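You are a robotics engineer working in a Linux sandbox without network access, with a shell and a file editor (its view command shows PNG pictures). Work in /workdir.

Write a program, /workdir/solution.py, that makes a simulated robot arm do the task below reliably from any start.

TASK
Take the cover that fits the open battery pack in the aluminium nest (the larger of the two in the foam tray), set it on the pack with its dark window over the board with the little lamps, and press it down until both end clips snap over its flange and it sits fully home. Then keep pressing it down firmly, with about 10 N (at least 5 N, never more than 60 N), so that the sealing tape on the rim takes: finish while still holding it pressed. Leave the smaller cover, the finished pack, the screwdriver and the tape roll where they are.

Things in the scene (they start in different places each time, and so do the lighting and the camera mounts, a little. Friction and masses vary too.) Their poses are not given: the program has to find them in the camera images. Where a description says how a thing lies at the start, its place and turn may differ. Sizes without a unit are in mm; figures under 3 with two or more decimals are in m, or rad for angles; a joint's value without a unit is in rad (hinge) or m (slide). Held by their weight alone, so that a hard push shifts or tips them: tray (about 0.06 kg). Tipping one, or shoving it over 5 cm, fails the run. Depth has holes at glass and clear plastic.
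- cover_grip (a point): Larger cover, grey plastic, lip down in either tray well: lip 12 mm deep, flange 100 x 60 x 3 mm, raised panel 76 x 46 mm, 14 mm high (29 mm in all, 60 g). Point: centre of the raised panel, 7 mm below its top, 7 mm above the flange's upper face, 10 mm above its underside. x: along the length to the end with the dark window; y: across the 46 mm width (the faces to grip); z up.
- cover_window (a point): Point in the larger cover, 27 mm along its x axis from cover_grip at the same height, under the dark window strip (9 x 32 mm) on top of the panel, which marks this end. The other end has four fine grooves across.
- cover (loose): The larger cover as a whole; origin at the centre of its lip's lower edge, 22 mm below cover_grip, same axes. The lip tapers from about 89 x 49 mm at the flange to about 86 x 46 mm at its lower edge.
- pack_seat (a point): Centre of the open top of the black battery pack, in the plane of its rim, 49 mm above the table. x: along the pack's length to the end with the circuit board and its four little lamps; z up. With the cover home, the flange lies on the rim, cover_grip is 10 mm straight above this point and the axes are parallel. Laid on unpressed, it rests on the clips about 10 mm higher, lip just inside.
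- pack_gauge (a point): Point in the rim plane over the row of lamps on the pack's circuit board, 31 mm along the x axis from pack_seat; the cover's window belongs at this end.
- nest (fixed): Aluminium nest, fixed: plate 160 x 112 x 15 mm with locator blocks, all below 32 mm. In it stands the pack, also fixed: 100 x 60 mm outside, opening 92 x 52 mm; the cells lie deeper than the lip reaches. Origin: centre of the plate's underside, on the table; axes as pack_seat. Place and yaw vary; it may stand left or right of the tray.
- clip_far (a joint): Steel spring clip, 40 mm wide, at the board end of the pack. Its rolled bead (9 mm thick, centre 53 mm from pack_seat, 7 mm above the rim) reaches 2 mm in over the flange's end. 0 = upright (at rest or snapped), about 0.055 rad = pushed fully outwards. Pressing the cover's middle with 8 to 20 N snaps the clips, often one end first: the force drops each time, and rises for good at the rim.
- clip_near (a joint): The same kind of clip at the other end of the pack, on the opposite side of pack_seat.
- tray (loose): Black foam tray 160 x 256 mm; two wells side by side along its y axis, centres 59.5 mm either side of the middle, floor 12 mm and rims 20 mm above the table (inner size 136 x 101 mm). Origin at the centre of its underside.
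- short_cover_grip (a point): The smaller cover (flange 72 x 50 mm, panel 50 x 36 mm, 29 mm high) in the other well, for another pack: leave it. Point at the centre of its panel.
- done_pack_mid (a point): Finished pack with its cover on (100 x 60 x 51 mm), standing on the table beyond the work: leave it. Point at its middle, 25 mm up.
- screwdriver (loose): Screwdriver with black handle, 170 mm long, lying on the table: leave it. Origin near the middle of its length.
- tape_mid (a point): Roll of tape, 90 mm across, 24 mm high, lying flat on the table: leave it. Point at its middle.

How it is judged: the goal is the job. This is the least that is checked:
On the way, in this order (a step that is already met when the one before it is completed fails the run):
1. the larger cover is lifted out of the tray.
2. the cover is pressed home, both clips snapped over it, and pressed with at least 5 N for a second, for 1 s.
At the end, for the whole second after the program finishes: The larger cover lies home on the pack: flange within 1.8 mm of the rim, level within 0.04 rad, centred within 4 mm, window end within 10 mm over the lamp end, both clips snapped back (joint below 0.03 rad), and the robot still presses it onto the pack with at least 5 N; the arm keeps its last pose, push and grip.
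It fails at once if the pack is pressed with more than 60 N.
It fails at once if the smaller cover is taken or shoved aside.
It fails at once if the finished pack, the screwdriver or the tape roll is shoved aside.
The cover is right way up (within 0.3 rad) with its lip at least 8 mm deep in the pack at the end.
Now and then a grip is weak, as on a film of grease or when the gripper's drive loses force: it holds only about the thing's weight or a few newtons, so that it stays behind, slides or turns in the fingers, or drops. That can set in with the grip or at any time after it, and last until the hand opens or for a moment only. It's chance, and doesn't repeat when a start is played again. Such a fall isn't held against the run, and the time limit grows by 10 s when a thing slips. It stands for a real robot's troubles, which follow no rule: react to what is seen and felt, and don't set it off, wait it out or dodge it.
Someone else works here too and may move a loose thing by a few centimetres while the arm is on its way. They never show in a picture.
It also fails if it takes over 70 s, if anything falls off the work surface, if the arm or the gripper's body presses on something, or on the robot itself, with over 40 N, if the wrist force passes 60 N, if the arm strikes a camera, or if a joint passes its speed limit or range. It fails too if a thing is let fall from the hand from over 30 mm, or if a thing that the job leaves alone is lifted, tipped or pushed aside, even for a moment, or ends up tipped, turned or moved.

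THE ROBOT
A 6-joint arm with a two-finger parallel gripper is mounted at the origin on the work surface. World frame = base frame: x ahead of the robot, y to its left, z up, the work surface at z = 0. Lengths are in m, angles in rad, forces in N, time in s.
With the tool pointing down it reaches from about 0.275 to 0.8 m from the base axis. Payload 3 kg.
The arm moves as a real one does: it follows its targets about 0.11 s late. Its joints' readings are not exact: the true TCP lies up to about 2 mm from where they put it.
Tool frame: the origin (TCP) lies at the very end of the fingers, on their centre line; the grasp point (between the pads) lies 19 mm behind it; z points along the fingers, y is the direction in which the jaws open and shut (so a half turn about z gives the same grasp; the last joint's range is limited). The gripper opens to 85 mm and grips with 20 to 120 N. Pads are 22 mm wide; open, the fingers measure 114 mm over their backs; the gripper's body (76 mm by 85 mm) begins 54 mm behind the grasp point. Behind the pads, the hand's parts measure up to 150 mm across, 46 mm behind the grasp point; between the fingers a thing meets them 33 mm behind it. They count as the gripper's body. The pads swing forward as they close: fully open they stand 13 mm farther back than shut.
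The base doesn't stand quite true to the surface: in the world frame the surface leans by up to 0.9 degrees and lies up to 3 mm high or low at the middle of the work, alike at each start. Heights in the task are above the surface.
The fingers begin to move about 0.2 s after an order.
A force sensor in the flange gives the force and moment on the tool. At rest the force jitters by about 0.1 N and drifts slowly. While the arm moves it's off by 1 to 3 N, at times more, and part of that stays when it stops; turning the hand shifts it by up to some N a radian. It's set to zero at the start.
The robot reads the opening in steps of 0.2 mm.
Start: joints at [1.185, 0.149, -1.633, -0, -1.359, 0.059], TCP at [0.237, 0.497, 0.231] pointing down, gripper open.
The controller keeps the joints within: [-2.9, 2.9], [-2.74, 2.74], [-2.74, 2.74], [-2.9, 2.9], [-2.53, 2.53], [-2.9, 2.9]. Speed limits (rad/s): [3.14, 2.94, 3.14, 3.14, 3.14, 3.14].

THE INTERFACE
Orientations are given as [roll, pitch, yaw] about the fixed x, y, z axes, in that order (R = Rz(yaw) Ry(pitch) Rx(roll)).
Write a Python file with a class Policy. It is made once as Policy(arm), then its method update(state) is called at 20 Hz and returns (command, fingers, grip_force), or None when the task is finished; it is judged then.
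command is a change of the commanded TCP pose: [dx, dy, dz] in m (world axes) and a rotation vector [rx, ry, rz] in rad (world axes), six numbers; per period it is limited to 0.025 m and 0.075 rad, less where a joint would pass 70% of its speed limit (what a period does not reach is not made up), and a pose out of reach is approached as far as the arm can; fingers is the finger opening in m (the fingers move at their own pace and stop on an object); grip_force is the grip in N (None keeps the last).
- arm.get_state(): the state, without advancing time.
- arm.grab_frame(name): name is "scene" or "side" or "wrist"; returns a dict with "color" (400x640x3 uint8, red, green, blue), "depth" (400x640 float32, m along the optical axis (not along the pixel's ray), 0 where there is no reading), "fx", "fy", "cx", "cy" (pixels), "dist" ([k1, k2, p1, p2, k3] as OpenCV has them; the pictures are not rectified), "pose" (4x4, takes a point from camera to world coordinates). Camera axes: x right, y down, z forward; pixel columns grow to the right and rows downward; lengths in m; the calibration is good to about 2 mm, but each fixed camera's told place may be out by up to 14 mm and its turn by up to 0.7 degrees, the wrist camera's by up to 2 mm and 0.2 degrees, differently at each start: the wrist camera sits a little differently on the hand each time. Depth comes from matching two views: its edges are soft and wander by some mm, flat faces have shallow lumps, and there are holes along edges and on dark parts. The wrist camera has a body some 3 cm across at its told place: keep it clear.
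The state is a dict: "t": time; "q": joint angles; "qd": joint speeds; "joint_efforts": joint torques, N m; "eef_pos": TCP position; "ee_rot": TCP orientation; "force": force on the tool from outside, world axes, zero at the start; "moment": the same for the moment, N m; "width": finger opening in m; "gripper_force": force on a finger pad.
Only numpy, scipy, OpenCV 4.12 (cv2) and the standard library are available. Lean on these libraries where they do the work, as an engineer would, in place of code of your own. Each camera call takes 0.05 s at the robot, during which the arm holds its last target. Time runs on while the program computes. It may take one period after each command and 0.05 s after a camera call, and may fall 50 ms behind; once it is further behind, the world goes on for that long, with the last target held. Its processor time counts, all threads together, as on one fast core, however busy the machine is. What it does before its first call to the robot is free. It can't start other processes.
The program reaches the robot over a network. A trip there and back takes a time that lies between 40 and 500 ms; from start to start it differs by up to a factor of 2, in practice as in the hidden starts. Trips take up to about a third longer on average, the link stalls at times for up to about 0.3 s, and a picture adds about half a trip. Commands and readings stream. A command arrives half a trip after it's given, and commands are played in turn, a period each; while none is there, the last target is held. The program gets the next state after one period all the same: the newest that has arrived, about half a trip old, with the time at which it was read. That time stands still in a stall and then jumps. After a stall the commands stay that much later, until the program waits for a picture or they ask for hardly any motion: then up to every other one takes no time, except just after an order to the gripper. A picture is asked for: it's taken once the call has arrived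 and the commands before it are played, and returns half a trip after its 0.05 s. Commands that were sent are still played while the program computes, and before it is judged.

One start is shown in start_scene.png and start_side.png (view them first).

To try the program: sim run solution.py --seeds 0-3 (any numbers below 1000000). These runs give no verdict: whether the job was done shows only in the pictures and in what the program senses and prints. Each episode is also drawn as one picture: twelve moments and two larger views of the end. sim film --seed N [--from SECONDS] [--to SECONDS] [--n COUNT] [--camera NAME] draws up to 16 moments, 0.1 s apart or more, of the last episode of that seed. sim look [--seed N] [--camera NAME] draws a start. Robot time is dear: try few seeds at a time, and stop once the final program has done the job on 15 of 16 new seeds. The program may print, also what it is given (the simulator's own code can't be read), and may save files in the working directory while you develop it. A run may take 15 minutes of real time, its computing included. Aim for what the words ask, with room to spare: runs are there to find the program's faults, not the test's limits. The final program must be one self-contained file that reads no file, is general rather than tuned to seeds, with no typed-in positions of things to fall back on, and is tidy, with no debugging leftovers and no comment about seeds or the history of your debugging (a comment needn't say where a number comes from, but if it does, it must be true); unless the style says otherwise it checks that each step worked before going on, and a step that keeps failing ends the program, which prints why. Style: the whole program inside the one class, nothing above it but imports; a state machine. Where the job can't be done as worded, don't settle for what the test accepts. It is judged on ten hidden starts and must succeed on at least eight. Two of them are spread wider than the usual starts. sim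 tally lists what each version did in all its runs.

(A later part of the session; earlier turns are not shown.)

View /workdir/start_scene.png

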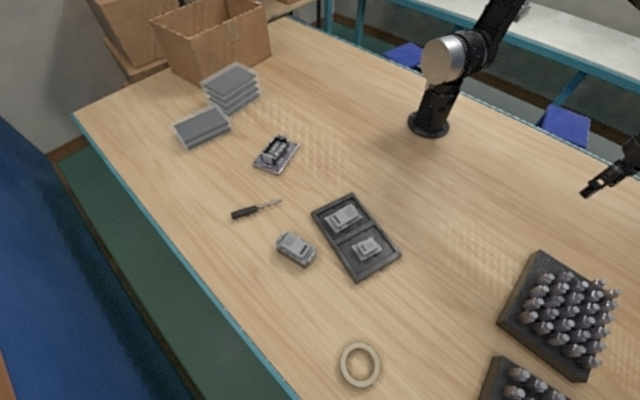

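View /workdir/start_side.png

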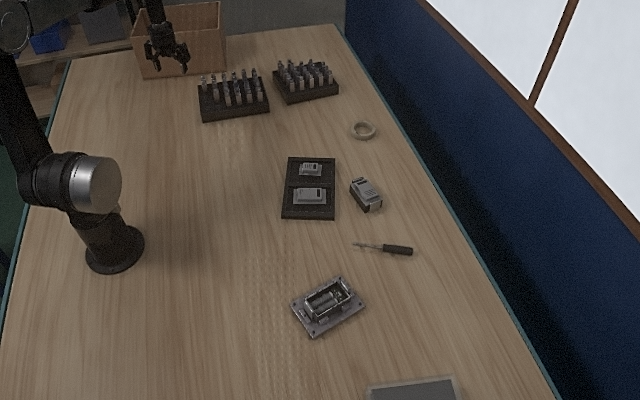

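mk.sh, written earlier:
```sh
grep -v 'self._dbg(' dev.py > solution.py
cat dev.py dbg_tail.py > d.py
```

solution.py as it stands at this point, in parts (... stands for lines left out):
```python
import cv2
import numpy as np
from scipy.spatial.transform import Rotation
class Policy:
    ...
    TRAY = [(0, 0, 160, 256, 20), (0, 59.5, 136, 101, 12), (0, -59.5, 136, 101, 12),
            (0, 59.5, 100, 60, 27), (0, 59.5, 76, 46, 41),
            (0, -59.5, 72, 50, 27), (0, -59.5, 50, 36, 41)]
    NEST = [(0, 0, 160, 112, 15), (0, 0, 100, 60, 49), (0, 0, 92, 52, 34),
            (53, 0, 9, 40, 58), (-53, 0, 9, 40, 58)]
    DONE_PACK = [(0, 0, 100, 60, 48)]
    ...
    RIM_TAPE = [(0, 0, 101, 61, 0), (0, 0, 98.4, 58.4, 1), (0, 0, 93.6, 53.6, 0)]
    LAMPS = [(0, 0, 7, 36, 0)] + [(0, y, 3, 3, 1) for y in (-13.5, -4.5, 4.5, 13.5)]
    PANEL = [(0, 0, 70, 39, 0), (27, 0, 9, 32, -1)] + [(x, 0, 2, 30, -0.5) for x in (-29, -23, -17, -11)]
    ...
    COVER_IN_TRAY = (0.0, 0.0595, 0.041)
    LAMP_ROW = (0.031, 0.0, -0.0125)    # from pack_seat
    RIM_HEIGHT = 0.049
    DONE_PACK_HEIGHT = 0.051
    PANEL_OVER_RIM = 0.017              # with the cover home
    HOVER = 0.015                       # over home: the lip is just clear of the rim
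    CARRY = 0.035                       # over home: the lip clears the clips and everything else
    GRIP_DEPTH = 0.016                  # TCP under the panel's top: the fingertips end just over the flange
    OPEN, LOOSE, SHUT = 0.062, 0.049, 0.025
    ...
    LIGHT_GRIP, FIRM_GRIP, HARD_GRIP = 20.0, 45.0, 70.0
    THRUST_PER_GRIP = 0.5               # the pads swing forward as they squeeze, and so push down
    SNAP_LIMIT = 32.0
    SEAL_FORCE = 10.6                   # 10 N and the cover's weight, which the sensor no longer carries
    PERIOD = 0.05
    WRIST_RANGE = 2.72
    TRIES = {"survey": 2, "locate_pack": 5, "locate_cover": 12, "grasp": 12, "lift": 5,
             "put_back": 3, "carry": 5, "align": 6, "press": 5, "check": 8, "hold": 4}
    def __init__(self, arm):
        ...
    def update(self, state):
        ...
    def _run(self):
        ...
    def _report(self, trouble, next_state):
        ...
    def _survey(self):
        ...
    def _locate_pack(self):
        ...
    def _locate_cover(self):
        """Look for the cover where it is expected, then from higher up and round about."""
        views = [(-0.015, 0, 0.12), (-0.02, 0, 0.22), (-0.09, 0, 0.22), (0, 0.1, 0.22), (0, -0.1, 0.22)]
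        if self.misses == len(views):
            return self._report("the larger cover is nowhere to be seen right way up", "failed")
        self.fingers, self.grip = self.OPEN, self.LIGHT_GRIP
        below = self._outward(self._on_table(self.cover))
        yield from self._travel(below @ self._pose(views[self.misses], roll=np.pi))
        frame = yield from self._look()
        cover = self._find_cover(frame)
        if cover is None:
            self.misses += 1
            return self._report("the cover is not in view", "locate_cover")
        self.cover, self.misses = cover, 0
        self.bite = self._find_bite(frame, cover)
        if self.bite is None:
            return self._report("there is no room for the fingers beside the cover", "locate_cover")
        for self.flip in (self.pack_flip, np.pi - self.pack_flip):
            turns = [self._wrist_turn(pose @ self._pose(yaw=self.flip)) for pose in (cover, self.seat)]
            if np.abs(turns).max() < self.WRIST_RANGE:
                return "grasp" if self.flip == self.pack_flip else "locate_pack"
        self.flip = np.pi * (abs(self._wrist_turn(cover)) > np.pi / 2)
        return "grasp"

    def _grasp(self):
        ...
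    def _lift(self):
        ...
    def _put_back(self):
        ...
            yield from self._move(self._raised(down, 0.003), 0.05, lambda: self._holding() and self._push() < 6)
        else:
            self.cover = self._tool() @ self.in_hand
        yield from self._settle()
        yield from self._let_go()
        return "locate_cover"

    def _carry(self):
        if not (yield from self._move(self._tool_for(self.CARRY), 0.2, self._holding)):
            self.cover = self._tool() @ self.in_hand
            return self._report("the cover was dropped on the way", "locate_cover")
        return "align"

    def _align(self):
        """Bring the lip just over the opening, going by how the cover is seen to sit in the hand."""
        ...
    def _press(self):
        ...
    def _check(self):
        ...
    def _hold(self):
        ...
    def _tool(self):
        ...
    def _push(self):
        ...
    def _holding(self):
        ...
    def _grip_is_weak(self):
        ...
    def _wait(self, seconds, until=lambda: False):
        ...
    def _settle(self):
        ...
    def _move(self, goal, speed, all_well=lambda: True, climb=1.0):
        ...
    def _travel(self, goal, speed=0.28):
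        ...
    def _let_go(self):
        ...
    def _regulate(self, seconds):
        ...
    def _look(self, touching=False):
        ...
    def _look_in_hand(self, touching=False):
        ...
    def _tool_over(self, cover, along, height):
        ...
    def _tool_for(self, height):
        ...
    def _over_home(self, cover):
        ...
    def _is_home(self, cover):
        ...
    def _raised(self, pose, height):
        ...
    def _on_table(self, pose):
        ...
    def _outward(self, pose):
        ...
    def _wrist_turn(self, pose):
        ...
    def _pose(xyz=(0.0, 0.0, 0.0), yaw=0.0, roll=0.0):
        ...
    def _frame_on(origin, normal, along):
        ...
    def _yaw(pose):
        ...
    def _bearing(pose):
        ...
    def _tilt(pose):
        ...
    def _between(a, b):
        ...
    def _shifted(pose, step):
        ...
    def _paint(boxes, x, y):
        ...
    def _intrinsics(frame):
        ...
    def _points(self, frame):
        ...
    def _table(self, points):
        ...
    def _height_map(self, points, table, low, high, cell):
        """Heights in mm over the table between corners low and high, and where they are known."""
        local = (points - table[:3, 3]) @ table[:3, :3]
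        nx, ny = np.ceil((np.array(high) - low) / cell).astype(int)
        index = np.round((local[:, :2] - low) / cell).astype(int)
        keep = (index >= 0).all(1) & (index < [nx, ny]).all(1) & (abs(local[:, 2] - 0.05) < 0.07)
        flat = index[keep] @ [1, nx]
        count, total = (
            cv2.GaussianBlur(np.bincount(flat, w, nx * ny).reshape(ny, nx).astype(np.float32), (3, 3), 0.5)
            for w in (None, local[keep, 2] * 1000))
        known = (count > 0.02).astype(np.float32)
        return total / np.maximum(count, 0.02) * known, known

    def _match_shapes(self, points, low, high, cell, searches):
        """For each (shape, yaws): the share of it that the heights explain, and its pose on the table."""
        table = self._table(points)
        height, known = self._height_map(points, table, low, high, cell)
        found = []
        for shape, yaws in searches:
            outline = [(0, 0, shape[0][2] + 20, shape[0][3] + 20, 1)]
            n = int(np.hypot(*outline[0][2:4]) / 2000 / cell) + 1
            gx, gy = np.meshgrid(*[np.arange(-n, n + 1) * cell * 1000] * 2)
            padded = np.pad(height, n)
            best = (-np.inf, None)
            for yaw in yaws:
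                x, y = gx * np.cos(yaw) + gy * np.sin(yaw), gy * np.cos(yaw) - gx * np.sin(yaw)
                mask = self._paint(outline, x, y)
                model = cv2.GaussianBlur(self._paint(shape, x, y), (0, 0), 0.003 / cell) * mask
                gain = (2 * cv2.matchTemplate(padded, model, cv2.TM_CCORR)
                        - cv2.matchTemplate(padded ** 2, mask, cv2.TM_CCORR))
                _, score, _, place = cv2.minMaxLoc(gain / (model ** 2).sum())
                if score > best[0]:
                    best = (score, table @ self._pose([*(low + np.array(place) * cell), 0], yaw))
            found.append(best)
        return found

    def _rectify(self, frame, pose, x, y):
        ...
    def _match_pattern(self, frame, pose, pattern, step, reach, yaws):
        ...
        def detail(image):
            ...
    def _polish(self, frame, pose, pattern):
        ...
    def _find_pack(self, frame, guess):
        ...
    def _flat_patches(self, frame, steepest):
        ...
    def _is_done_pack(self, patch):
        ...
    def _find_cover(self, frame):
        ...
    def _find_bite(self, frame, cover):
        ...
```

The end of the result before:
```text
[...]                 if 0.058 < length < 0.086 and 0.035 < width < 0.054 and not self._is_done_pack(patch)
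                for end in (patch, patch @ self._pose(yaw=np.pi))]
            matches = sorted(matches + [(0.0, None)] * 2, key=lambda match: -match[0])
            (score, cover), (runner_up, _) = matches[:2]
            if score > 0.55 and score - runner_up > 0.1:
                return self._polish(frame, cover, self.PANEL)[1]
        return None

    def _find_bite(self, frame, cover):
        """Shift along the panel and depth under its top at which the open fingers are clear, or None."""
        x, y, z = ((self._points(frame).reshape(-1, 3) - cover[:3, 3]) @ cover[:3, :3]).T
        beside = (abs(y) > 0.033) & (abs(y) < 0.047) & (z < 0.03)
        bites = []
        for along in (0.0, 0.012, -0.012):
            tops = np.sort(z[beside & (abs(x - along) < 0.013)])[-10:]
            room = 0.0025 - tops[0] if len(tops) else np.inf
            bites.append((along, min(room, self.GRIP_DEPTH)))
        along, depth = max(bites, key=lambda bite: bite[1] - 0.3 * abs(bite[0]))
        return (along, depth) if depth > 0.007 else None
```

```bash
cd /workdir; python3 - <<'E'
s=open('dev.py').read()
def rep(a,b):
    global s
    assert s.count(a)==1,a
    s=s.replace(a,b)
rep('''        for self.flip in (self.pack_flip, np.pi - self.pack_flip):
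            turns = [self._wrist_turn(pose @ self._pose(yaw=self.flip)) for pose in (cover, self.seat)]
            if np.abs(turns).max() < self.WRIST_RANGE:
                return "grasp" if self.flip == self.pack_flip else "locate_pack"
''','''        for flip in (self.pack_flip, np.pi - self.pack_flip):
            turns = [self._wrist_turn(pose @ self._pose(yaw=flip)) for pose in (cover, self.seat)]
            if np.abs(turns).max() < self.WRIST_RANGE:
                self.flip = flip
                return "grasp" if flip == self.pack_flip else "locate_pack"
        # Neither way round reaches the pack: the cover is gripped to be turned part of the way first.
''')
rep("low and high, and where they are known.","low and high; 0 where nothing is seen.")
rep('''        known = (count > 0.02).astype(np.float32)
        return total / np.maximum(count, 0.02) * known, known
''','''        return total / np.maximum(count, 0.02) * (count > 0.02)
''')
rep("height, known = self._height_map","height = self._height_map")
rep('''    def _carry(self):
''','''    def _carry(self):
        """Take the cover to over the pack, watching the fingers' width for a drop."""
''')
open('dev.py','w').write(s)
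E
sh mk.sh; sim run solution.py --seeds 1000-1007 | grep -v printed:
```

```text
seed 1000: ran (25.37 s, 1.18 s of it while the program computed)
  peaks (forces smoothed over 0.04 s; joint_speed as a share of its limit): {'wrist_N': 10.05, 'joint_speed': 0.3}
    22.7 s: flange -0.1 mm over the rim, 0.5 mm off centre, tilted 0.001 rad
    24.0 s: the cover is home and pressed with 10.2 N
seed 1001: ran (24.45 s, 1.13 s of it while the program computed)
  peaks (forces smoothed over 0.04 s; joint_speed as a share of its limit): {'wrist_N': 10.48, 'joint_speed': 0.49}
    21.8 s: flange 0.1 mm over the rim, 0.2 mm off centre, tilted 0.001 rad
    23.0 s: the cover is home and pressed with 9.8 N
seed 1002: ran (23.47 s, 1.23 s of it while the program computed)
  peaks (forces smoothed over 0.04 s; joint_speed as a share of its limit): {'wrist_N': 10.69, 'joint_speed': 0.31}
    20.9 s: flange -0.1 mm over the rim, 0.6 mm off centre, tilted 0.001 rad
    22.1 s: the cover is home and pressed with 10.6 N
seed 1003: ran (26.36 s, 1.27 s of it while the program computed)
  peaks (forces smoothed over 0.04 s; joint_speed as a share of its limit): {'wrist_N': 8.87, 'joint_speed': 0.34}
    23.7 s: flange 0.0 mm over the rim, 0.4 mm off centre, tilted 0.001 rad
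    24.9 s: the cover is home and pressed with 9.4 N
seed 1004: ran (24.37 s, 1.4 s of it while the program computed)
  peaks (forces smoothed over 0.04 s; joint_speed as a share of its limit): {'wrist_N': 11.31, 'joint_speed': 0.36}
    21.7 s: flange 0.3 mm over the rim, 0.8 mm off centre, tilted 0.001 rad
    22.9 s: the cover is home and pressed with 11.0 N
seed 1005: ran (32.34 s, 1.8 s of it while the program computed)
  peaks (forces smoothed over 0.04 s; joint_speed as a share of its limit): {'wrist_N': 10.38, 'joint_speed': 0.34}
    11.4 s: the grip is weak
    29.7 s: flange 0.0 mm over the rim, 0.4 mm off centre, tilted 0.001 rad
    30.9 s: the cover is home and pressed with 9.7 N
seed 1006: ran (25.13 s, 1.38 s of it while the program computed)
  peaks (forces smoothed over 0.04 s; joint_speed as a share of its limit): {'wrist_N': 8.86, 'joint_speed': 0.28}
    22.5 s: flange -0.4 mm over the rim, 0.3 mm off centre, tilted 0.000 rad
    23.7 s: the cover is home and pressed with 10.1 N
seed 1007: ran (24.56 s, 1.22 s of it while the program computed)
  peaks (forces smoothed over 0.04 s; joint_speed as a share of its limit): {'wrist_N': 8.86, 'joint_speed': 0.47}
    21.9 s: flange -0.1 mm over the rim, 0.4 mm off centre, tilted 0.001 rad
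    23.1 s: the cover is home and pressed with 9.1 N
seed 1000 drawn, picture: /workdir/pics/film_49_1000.png
seed 1001 drawn, picture: /workdir/pics/film_49_1001.png
seed 1002 drawn, picture: /workdir/pics/film_49_1002.png
seed 1003 drawn, picture: /workdir/pics/film_49_1003.png
seed 1004 drawn, picture: /workdir/pics/film_49_1004.png
seed 1005 drawn, picture: /workdir/pics/film_49_1005.png
seed 1006 drawn, picture: /workdir/pics/film_49_1006.png
seed 1007 drawn, picture: /workdir/pics/film_49_1007.png
8 run
```

```bash
cd /workdir; sim run solution.py --seeds 1008-1015 | grep -v -e printed: -e drawn; python3 - <<'E'
import cv2,glob,numpy as np
for name,rng in (('a',range(1000,1008)),('b',range(1008,1016))):
    t=[]
    for s in rng:
        im=cv2.imread(sorted(glob.glob(f'pics/film_*_{s}.png'))[-1])[675:]
        x=np.hstack([im[:,150:450],im[:,600:]]);cv2.putText(x,str(s),(5,40),0,.9,(0,255,255),2);t.append(x)
    cv2.imwrite(f'pics/{name}.png',np.vstack([np.hstack(t[i:i+2]) for i in range(0,8,2)]))
E
sim tally solution.py
```

View /workdir/pics/a.png

View /workdir/pics/b.png

```text
seed 1008: ran (22.47 s, 1.61 s of it while the program computed)
  peaks (forces smoothed over 0.04 s; joint_speed as a share of its limit): {'wrist_N': 12.07, 'joint_speed': 0.3}
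    19.9 s: flange -0.2 mm over the rim, 0.6 mm off centre, tilted 0.001 rad
    21.1 s: the cover is home and pressed with 12.7 N
seed 1009: ran (26.47 s, 1.42 s of it while the program computed)
  peaks (forces smoothed over 0.04 s; joint_speed as a share of its limit): {'wrist_N': 10.25, 'joint_speed': 0.33}
    23.8 s: flange -0.2 mm over the rim, 0.6 mm off centre, tilted 0.000 rad
    25.0 s: the cover is home and pressed with 10.3 N
seed 1010: ran (23.47 s, 1.85 s of it while the program computed)
  peaks (forces smoothed over 0.04 s; joint_speed as a share of its limit): {'wrist_N': 11.19, 'joint_speed': 0.27}
    20.9 s: flange -0.0 mm over the rim, 0.7 mm off centre, tilted 0.000 rad
    22.1 s: the cover is home and pressed with 9.1 N
seed 1011: ran (27.37 s, 1.74 s of it while the program computed)
  peaks (forces smoothed over 0.04 s; joint_speed as a share of its limit): {'wrist_N': 9.08, 'joint_speed': 0.39}
    24.7 s: flange 0.3 mm over the rim, 1.0 mm off centre, tilted 0.001 rad
    25.9 s: the cover is home and pressed with 9.3 N
seed 1012: ran (24.56 s, 1.18 s of it while the program computed)
  peaks (forces smoothed over 0.04 s; joint_speed as a share of its limit): {'wrist_N': 9.27, 'joint_speed': 0.34}
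    21.9 s: flange 0.1 mm over the rim, 0.6 mm off centre, tilted 0.002 rad
    23.2 s: the cover is home and pressed with 9.1 N
seed 1013: ran (24.71 s, 1.36 s of it while the program computed)
  peaks (forces smoothed over 0.04 s; joint_speed as a share of its limit): {'wrist_N': 12.85, 'joint_speed': 0.39}
    22.1 s: flange 0.2 mm over the rim, 0.5 mm off centre, tilted 0.001 rad
    23.3 s: the cover is home and pressed with 10.3 N
seed 1014: ran (24.31 s, 1.38 s of it while the program computed)
  peaks (forces smoothed over 0.04 s; joint_speed as a share of its limit): {'wrist_N': 9.25, 'joint_speed': 0.25}
    21.6 s: flange 0.0 mm over the rim, 0.9 mm off centre, tilted 0.001 rad
    22.9 s: the cover is home and pressed with 9.4 N
seed 1015: ran (25.0 s, 1.48 s of it while the program computed)
  peaks (forces smoothed over 0.04 s; joint_speed as a share of its limit): {'wrist_N': 9.0, 'joint_speed': 0.27}
    22.3 s: flange -0.1 mm over the rim, 0.5 mm off centre, tilted 0.001 rad
    23.6 s: the cover is home and pressed with 9.3 N
8 run
versions 1-9: 29 runs
version 10, di_late.py: 1 runs, on seeds 32; peak wrist force 11 N, highest fall 13 mm, largest shift of a thing to be left alone 0 mm
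version 11, di_over.py: 1 runs, on seeds 33; peak wrist force 40 N, highest fall 13 mm, largest shift of a thing to be left alone 0 mm
version 12, di_hover.py: 1 runs, on seeds 34; peak wrist force 16 N, highest fall 2 mm, largest shift of a thing to be left alone 0 mm
version 13, di_over.py: 1 runs, on seeds 33; peak wrist force 15 N, highest fall 14 mm, largest shift of a thing to be left alone 0 mm
version 14, di_early.py: 1 runs, on seeds 35; peak wrist force 10 N, highest fall 21 mm, largest shift of a thing to be left alone 3 mm
version 15, di_mid.py: 1 runs, on seeds 36; peak wrist force 11 N, highest fall 52 mm, largest shift of a thing to be left alone 0 mm
version 16, di_late.py: 1 runs, on seeds 37; peak wrist force 10 N, highest fall 10 mm, largest shift of a thing to be left alone 0 mm
version 17, drev.py: 2 runs, on seeds 0-1; peak wrist force 10 N, highest fall 1 mm, largest shift of a thing to be left alone 0 mm
version 18, do_over.py: 1 runs, on seeds 12; peak wrist force 43 N, highest fall 0 mm, largest shift of a thing to be left alone 0 mm
version 19, do_jam.py: 1 runs, on seeds 20; peak wrist force 33 N, highest fall 0 mm, largest shift of a thing to be left alone 0 mm
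version 20, drev.py: 1 runs, on seeds 1; peak wrist force 9 N, highest fall 1 mm, largest shift of a thing to be left alone 0 mm
version 21, solution.py as it stands: 16 runs, on seeds 1000-1015; peak wrist force 13 N, highest fall 1 mm, largest shift of a thing to be left alone 0 mm
```

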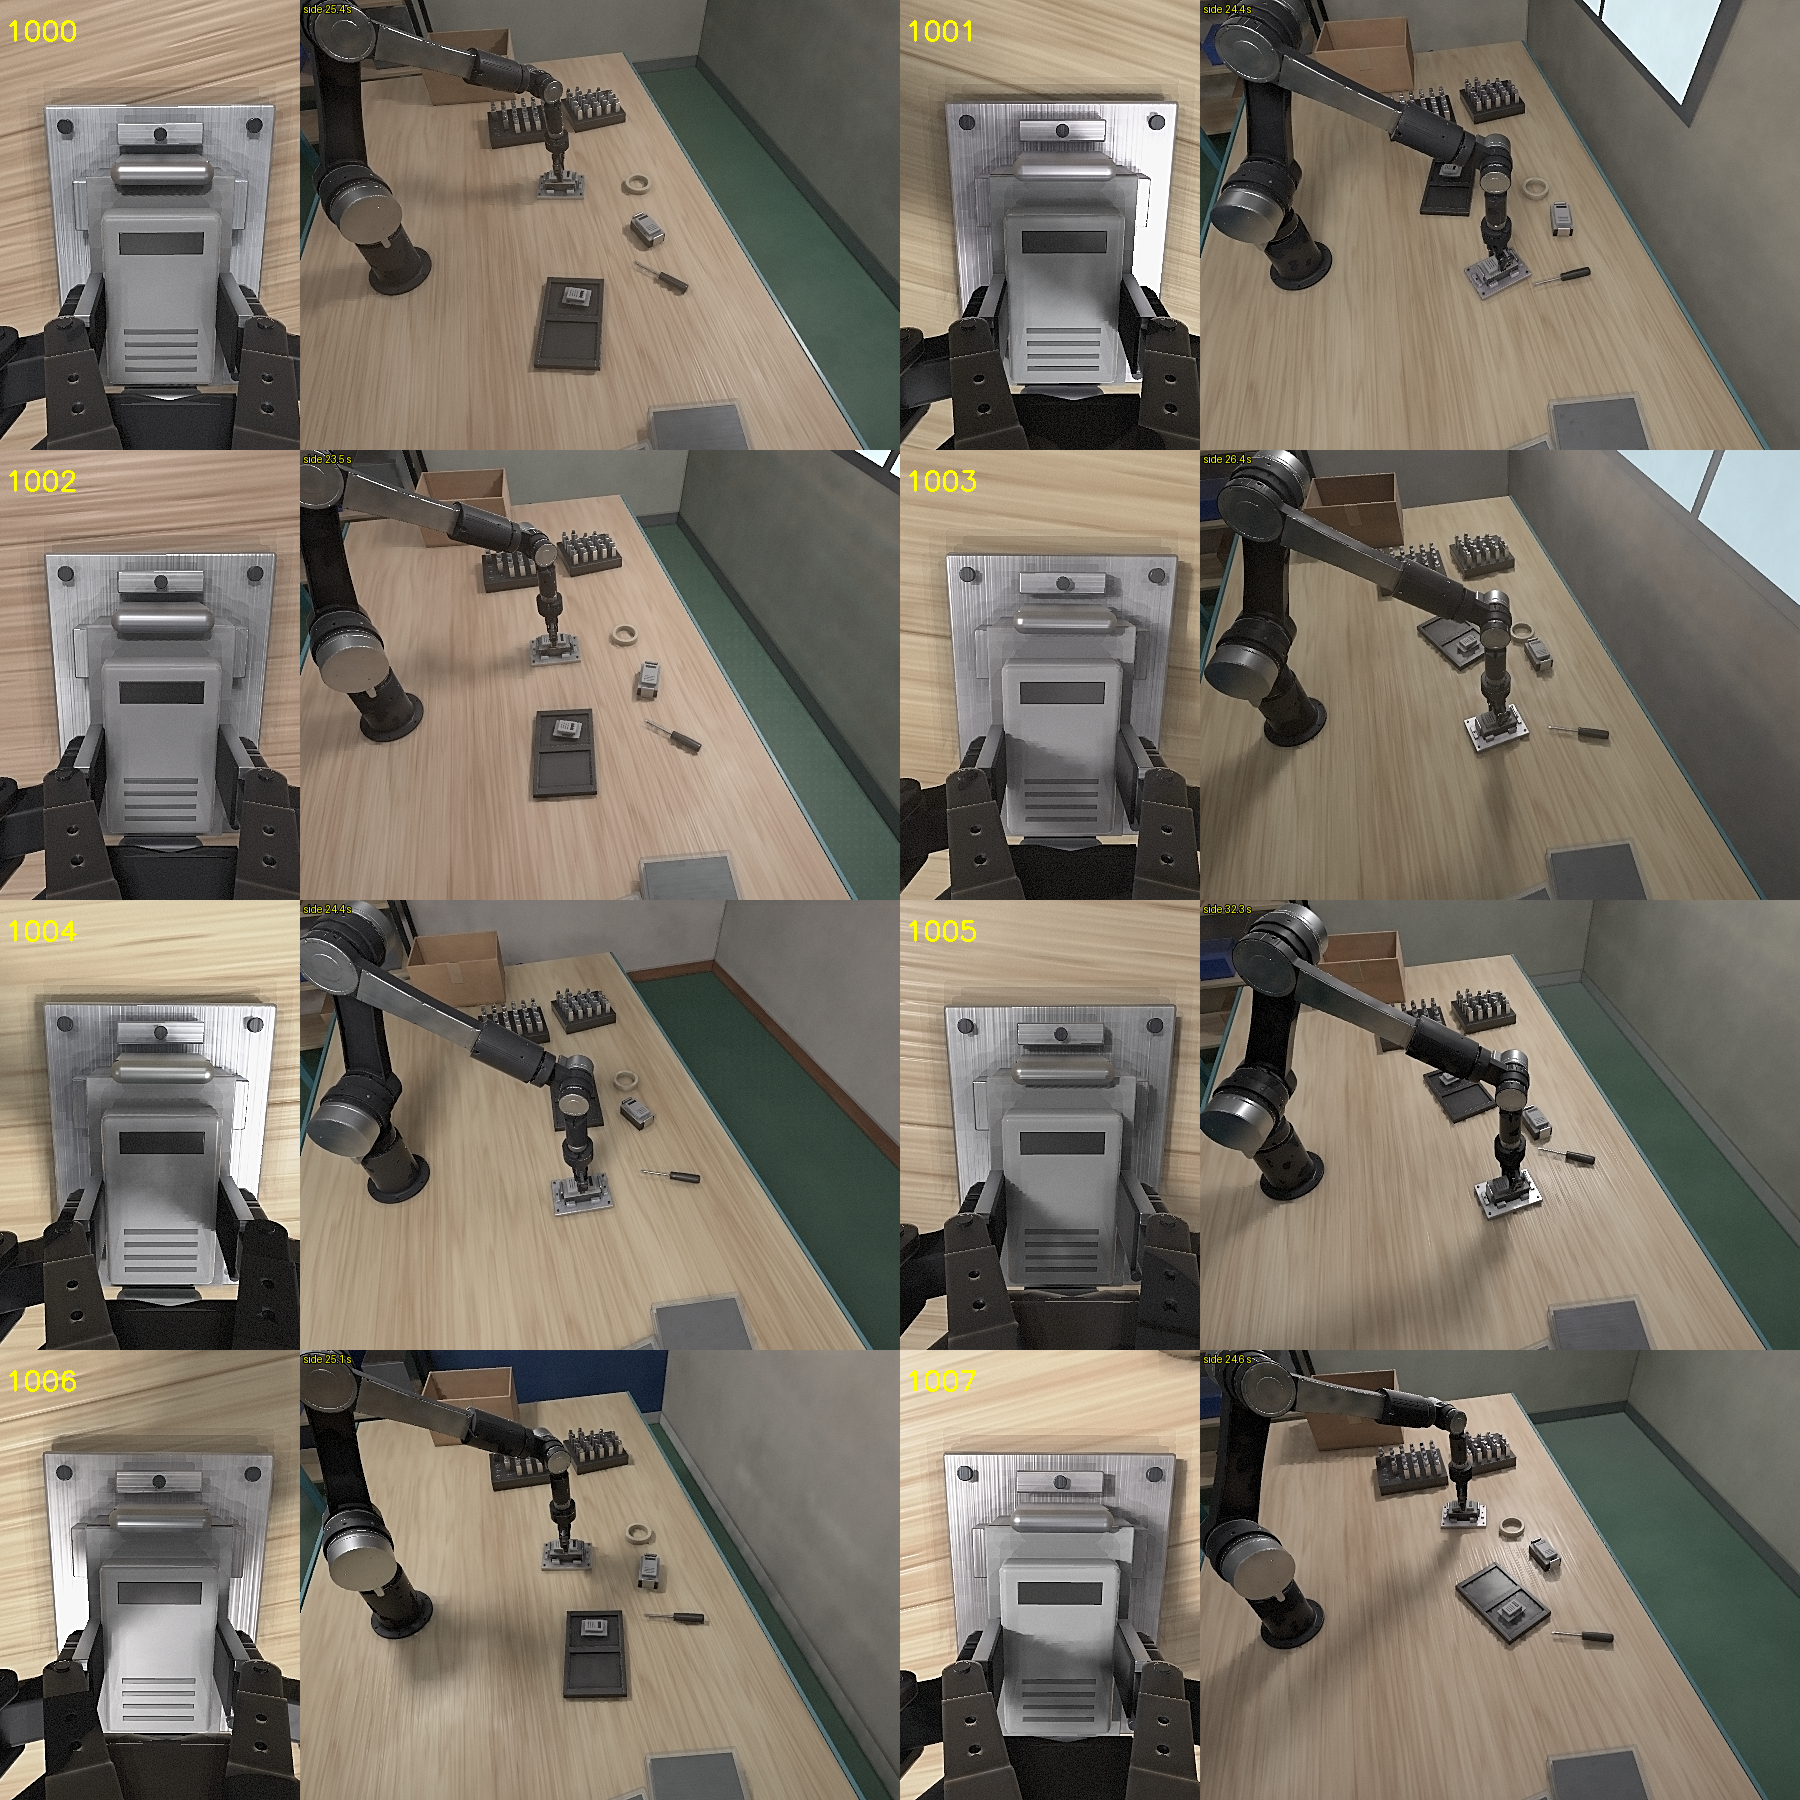

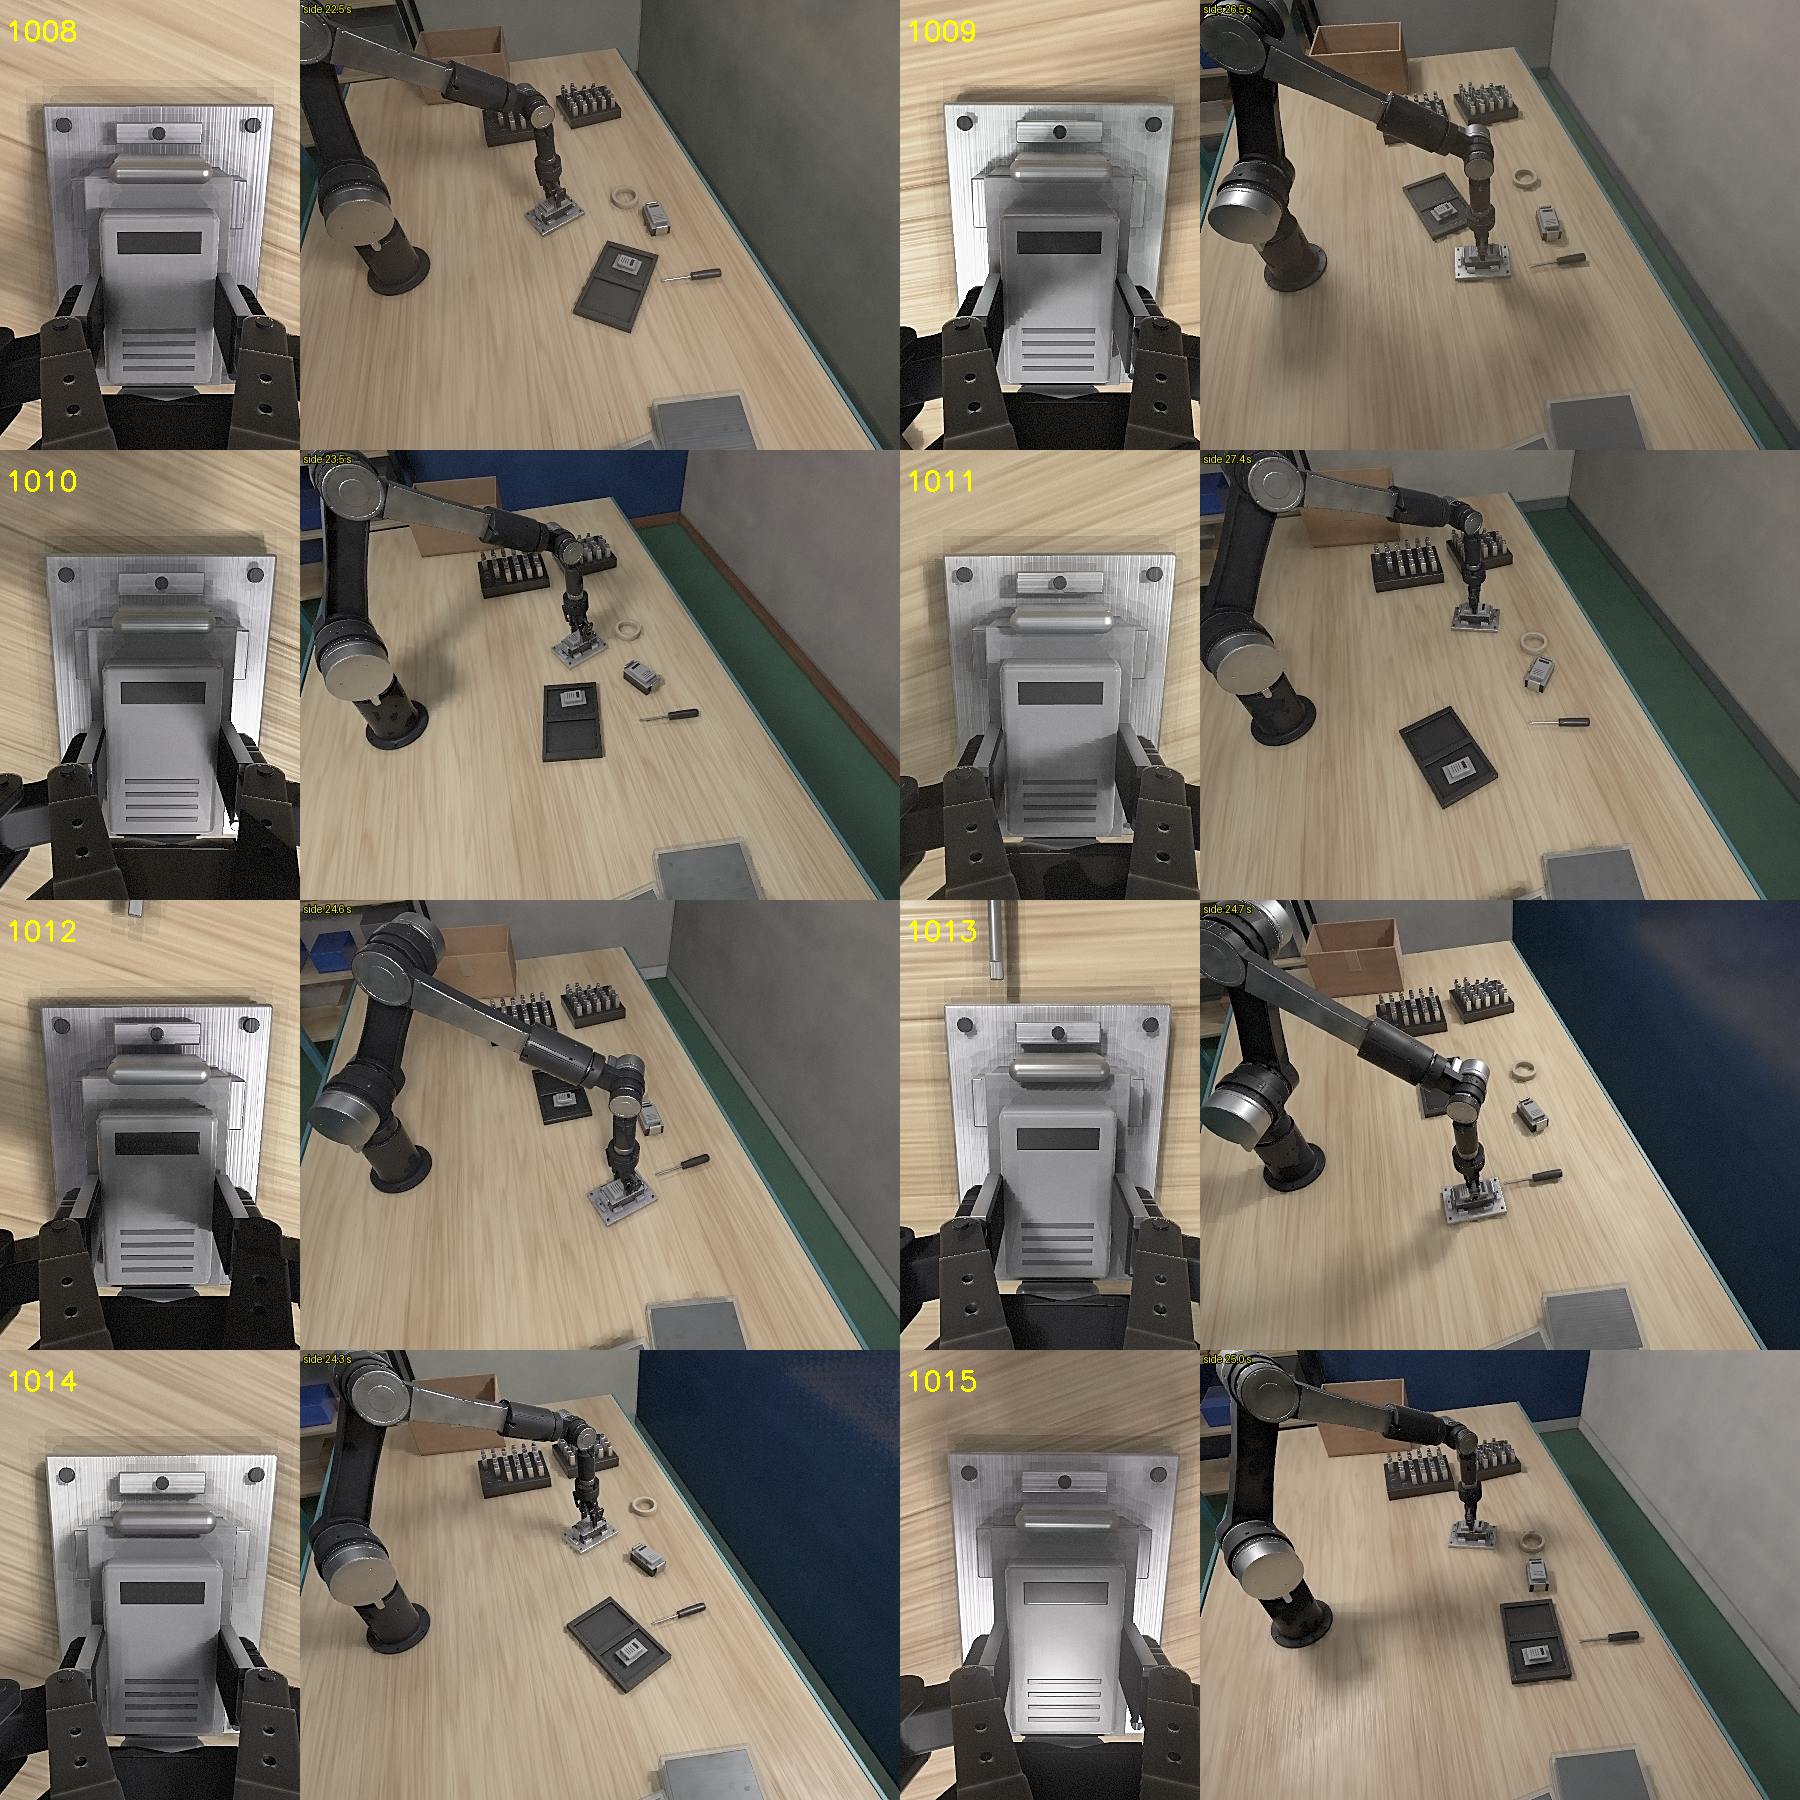

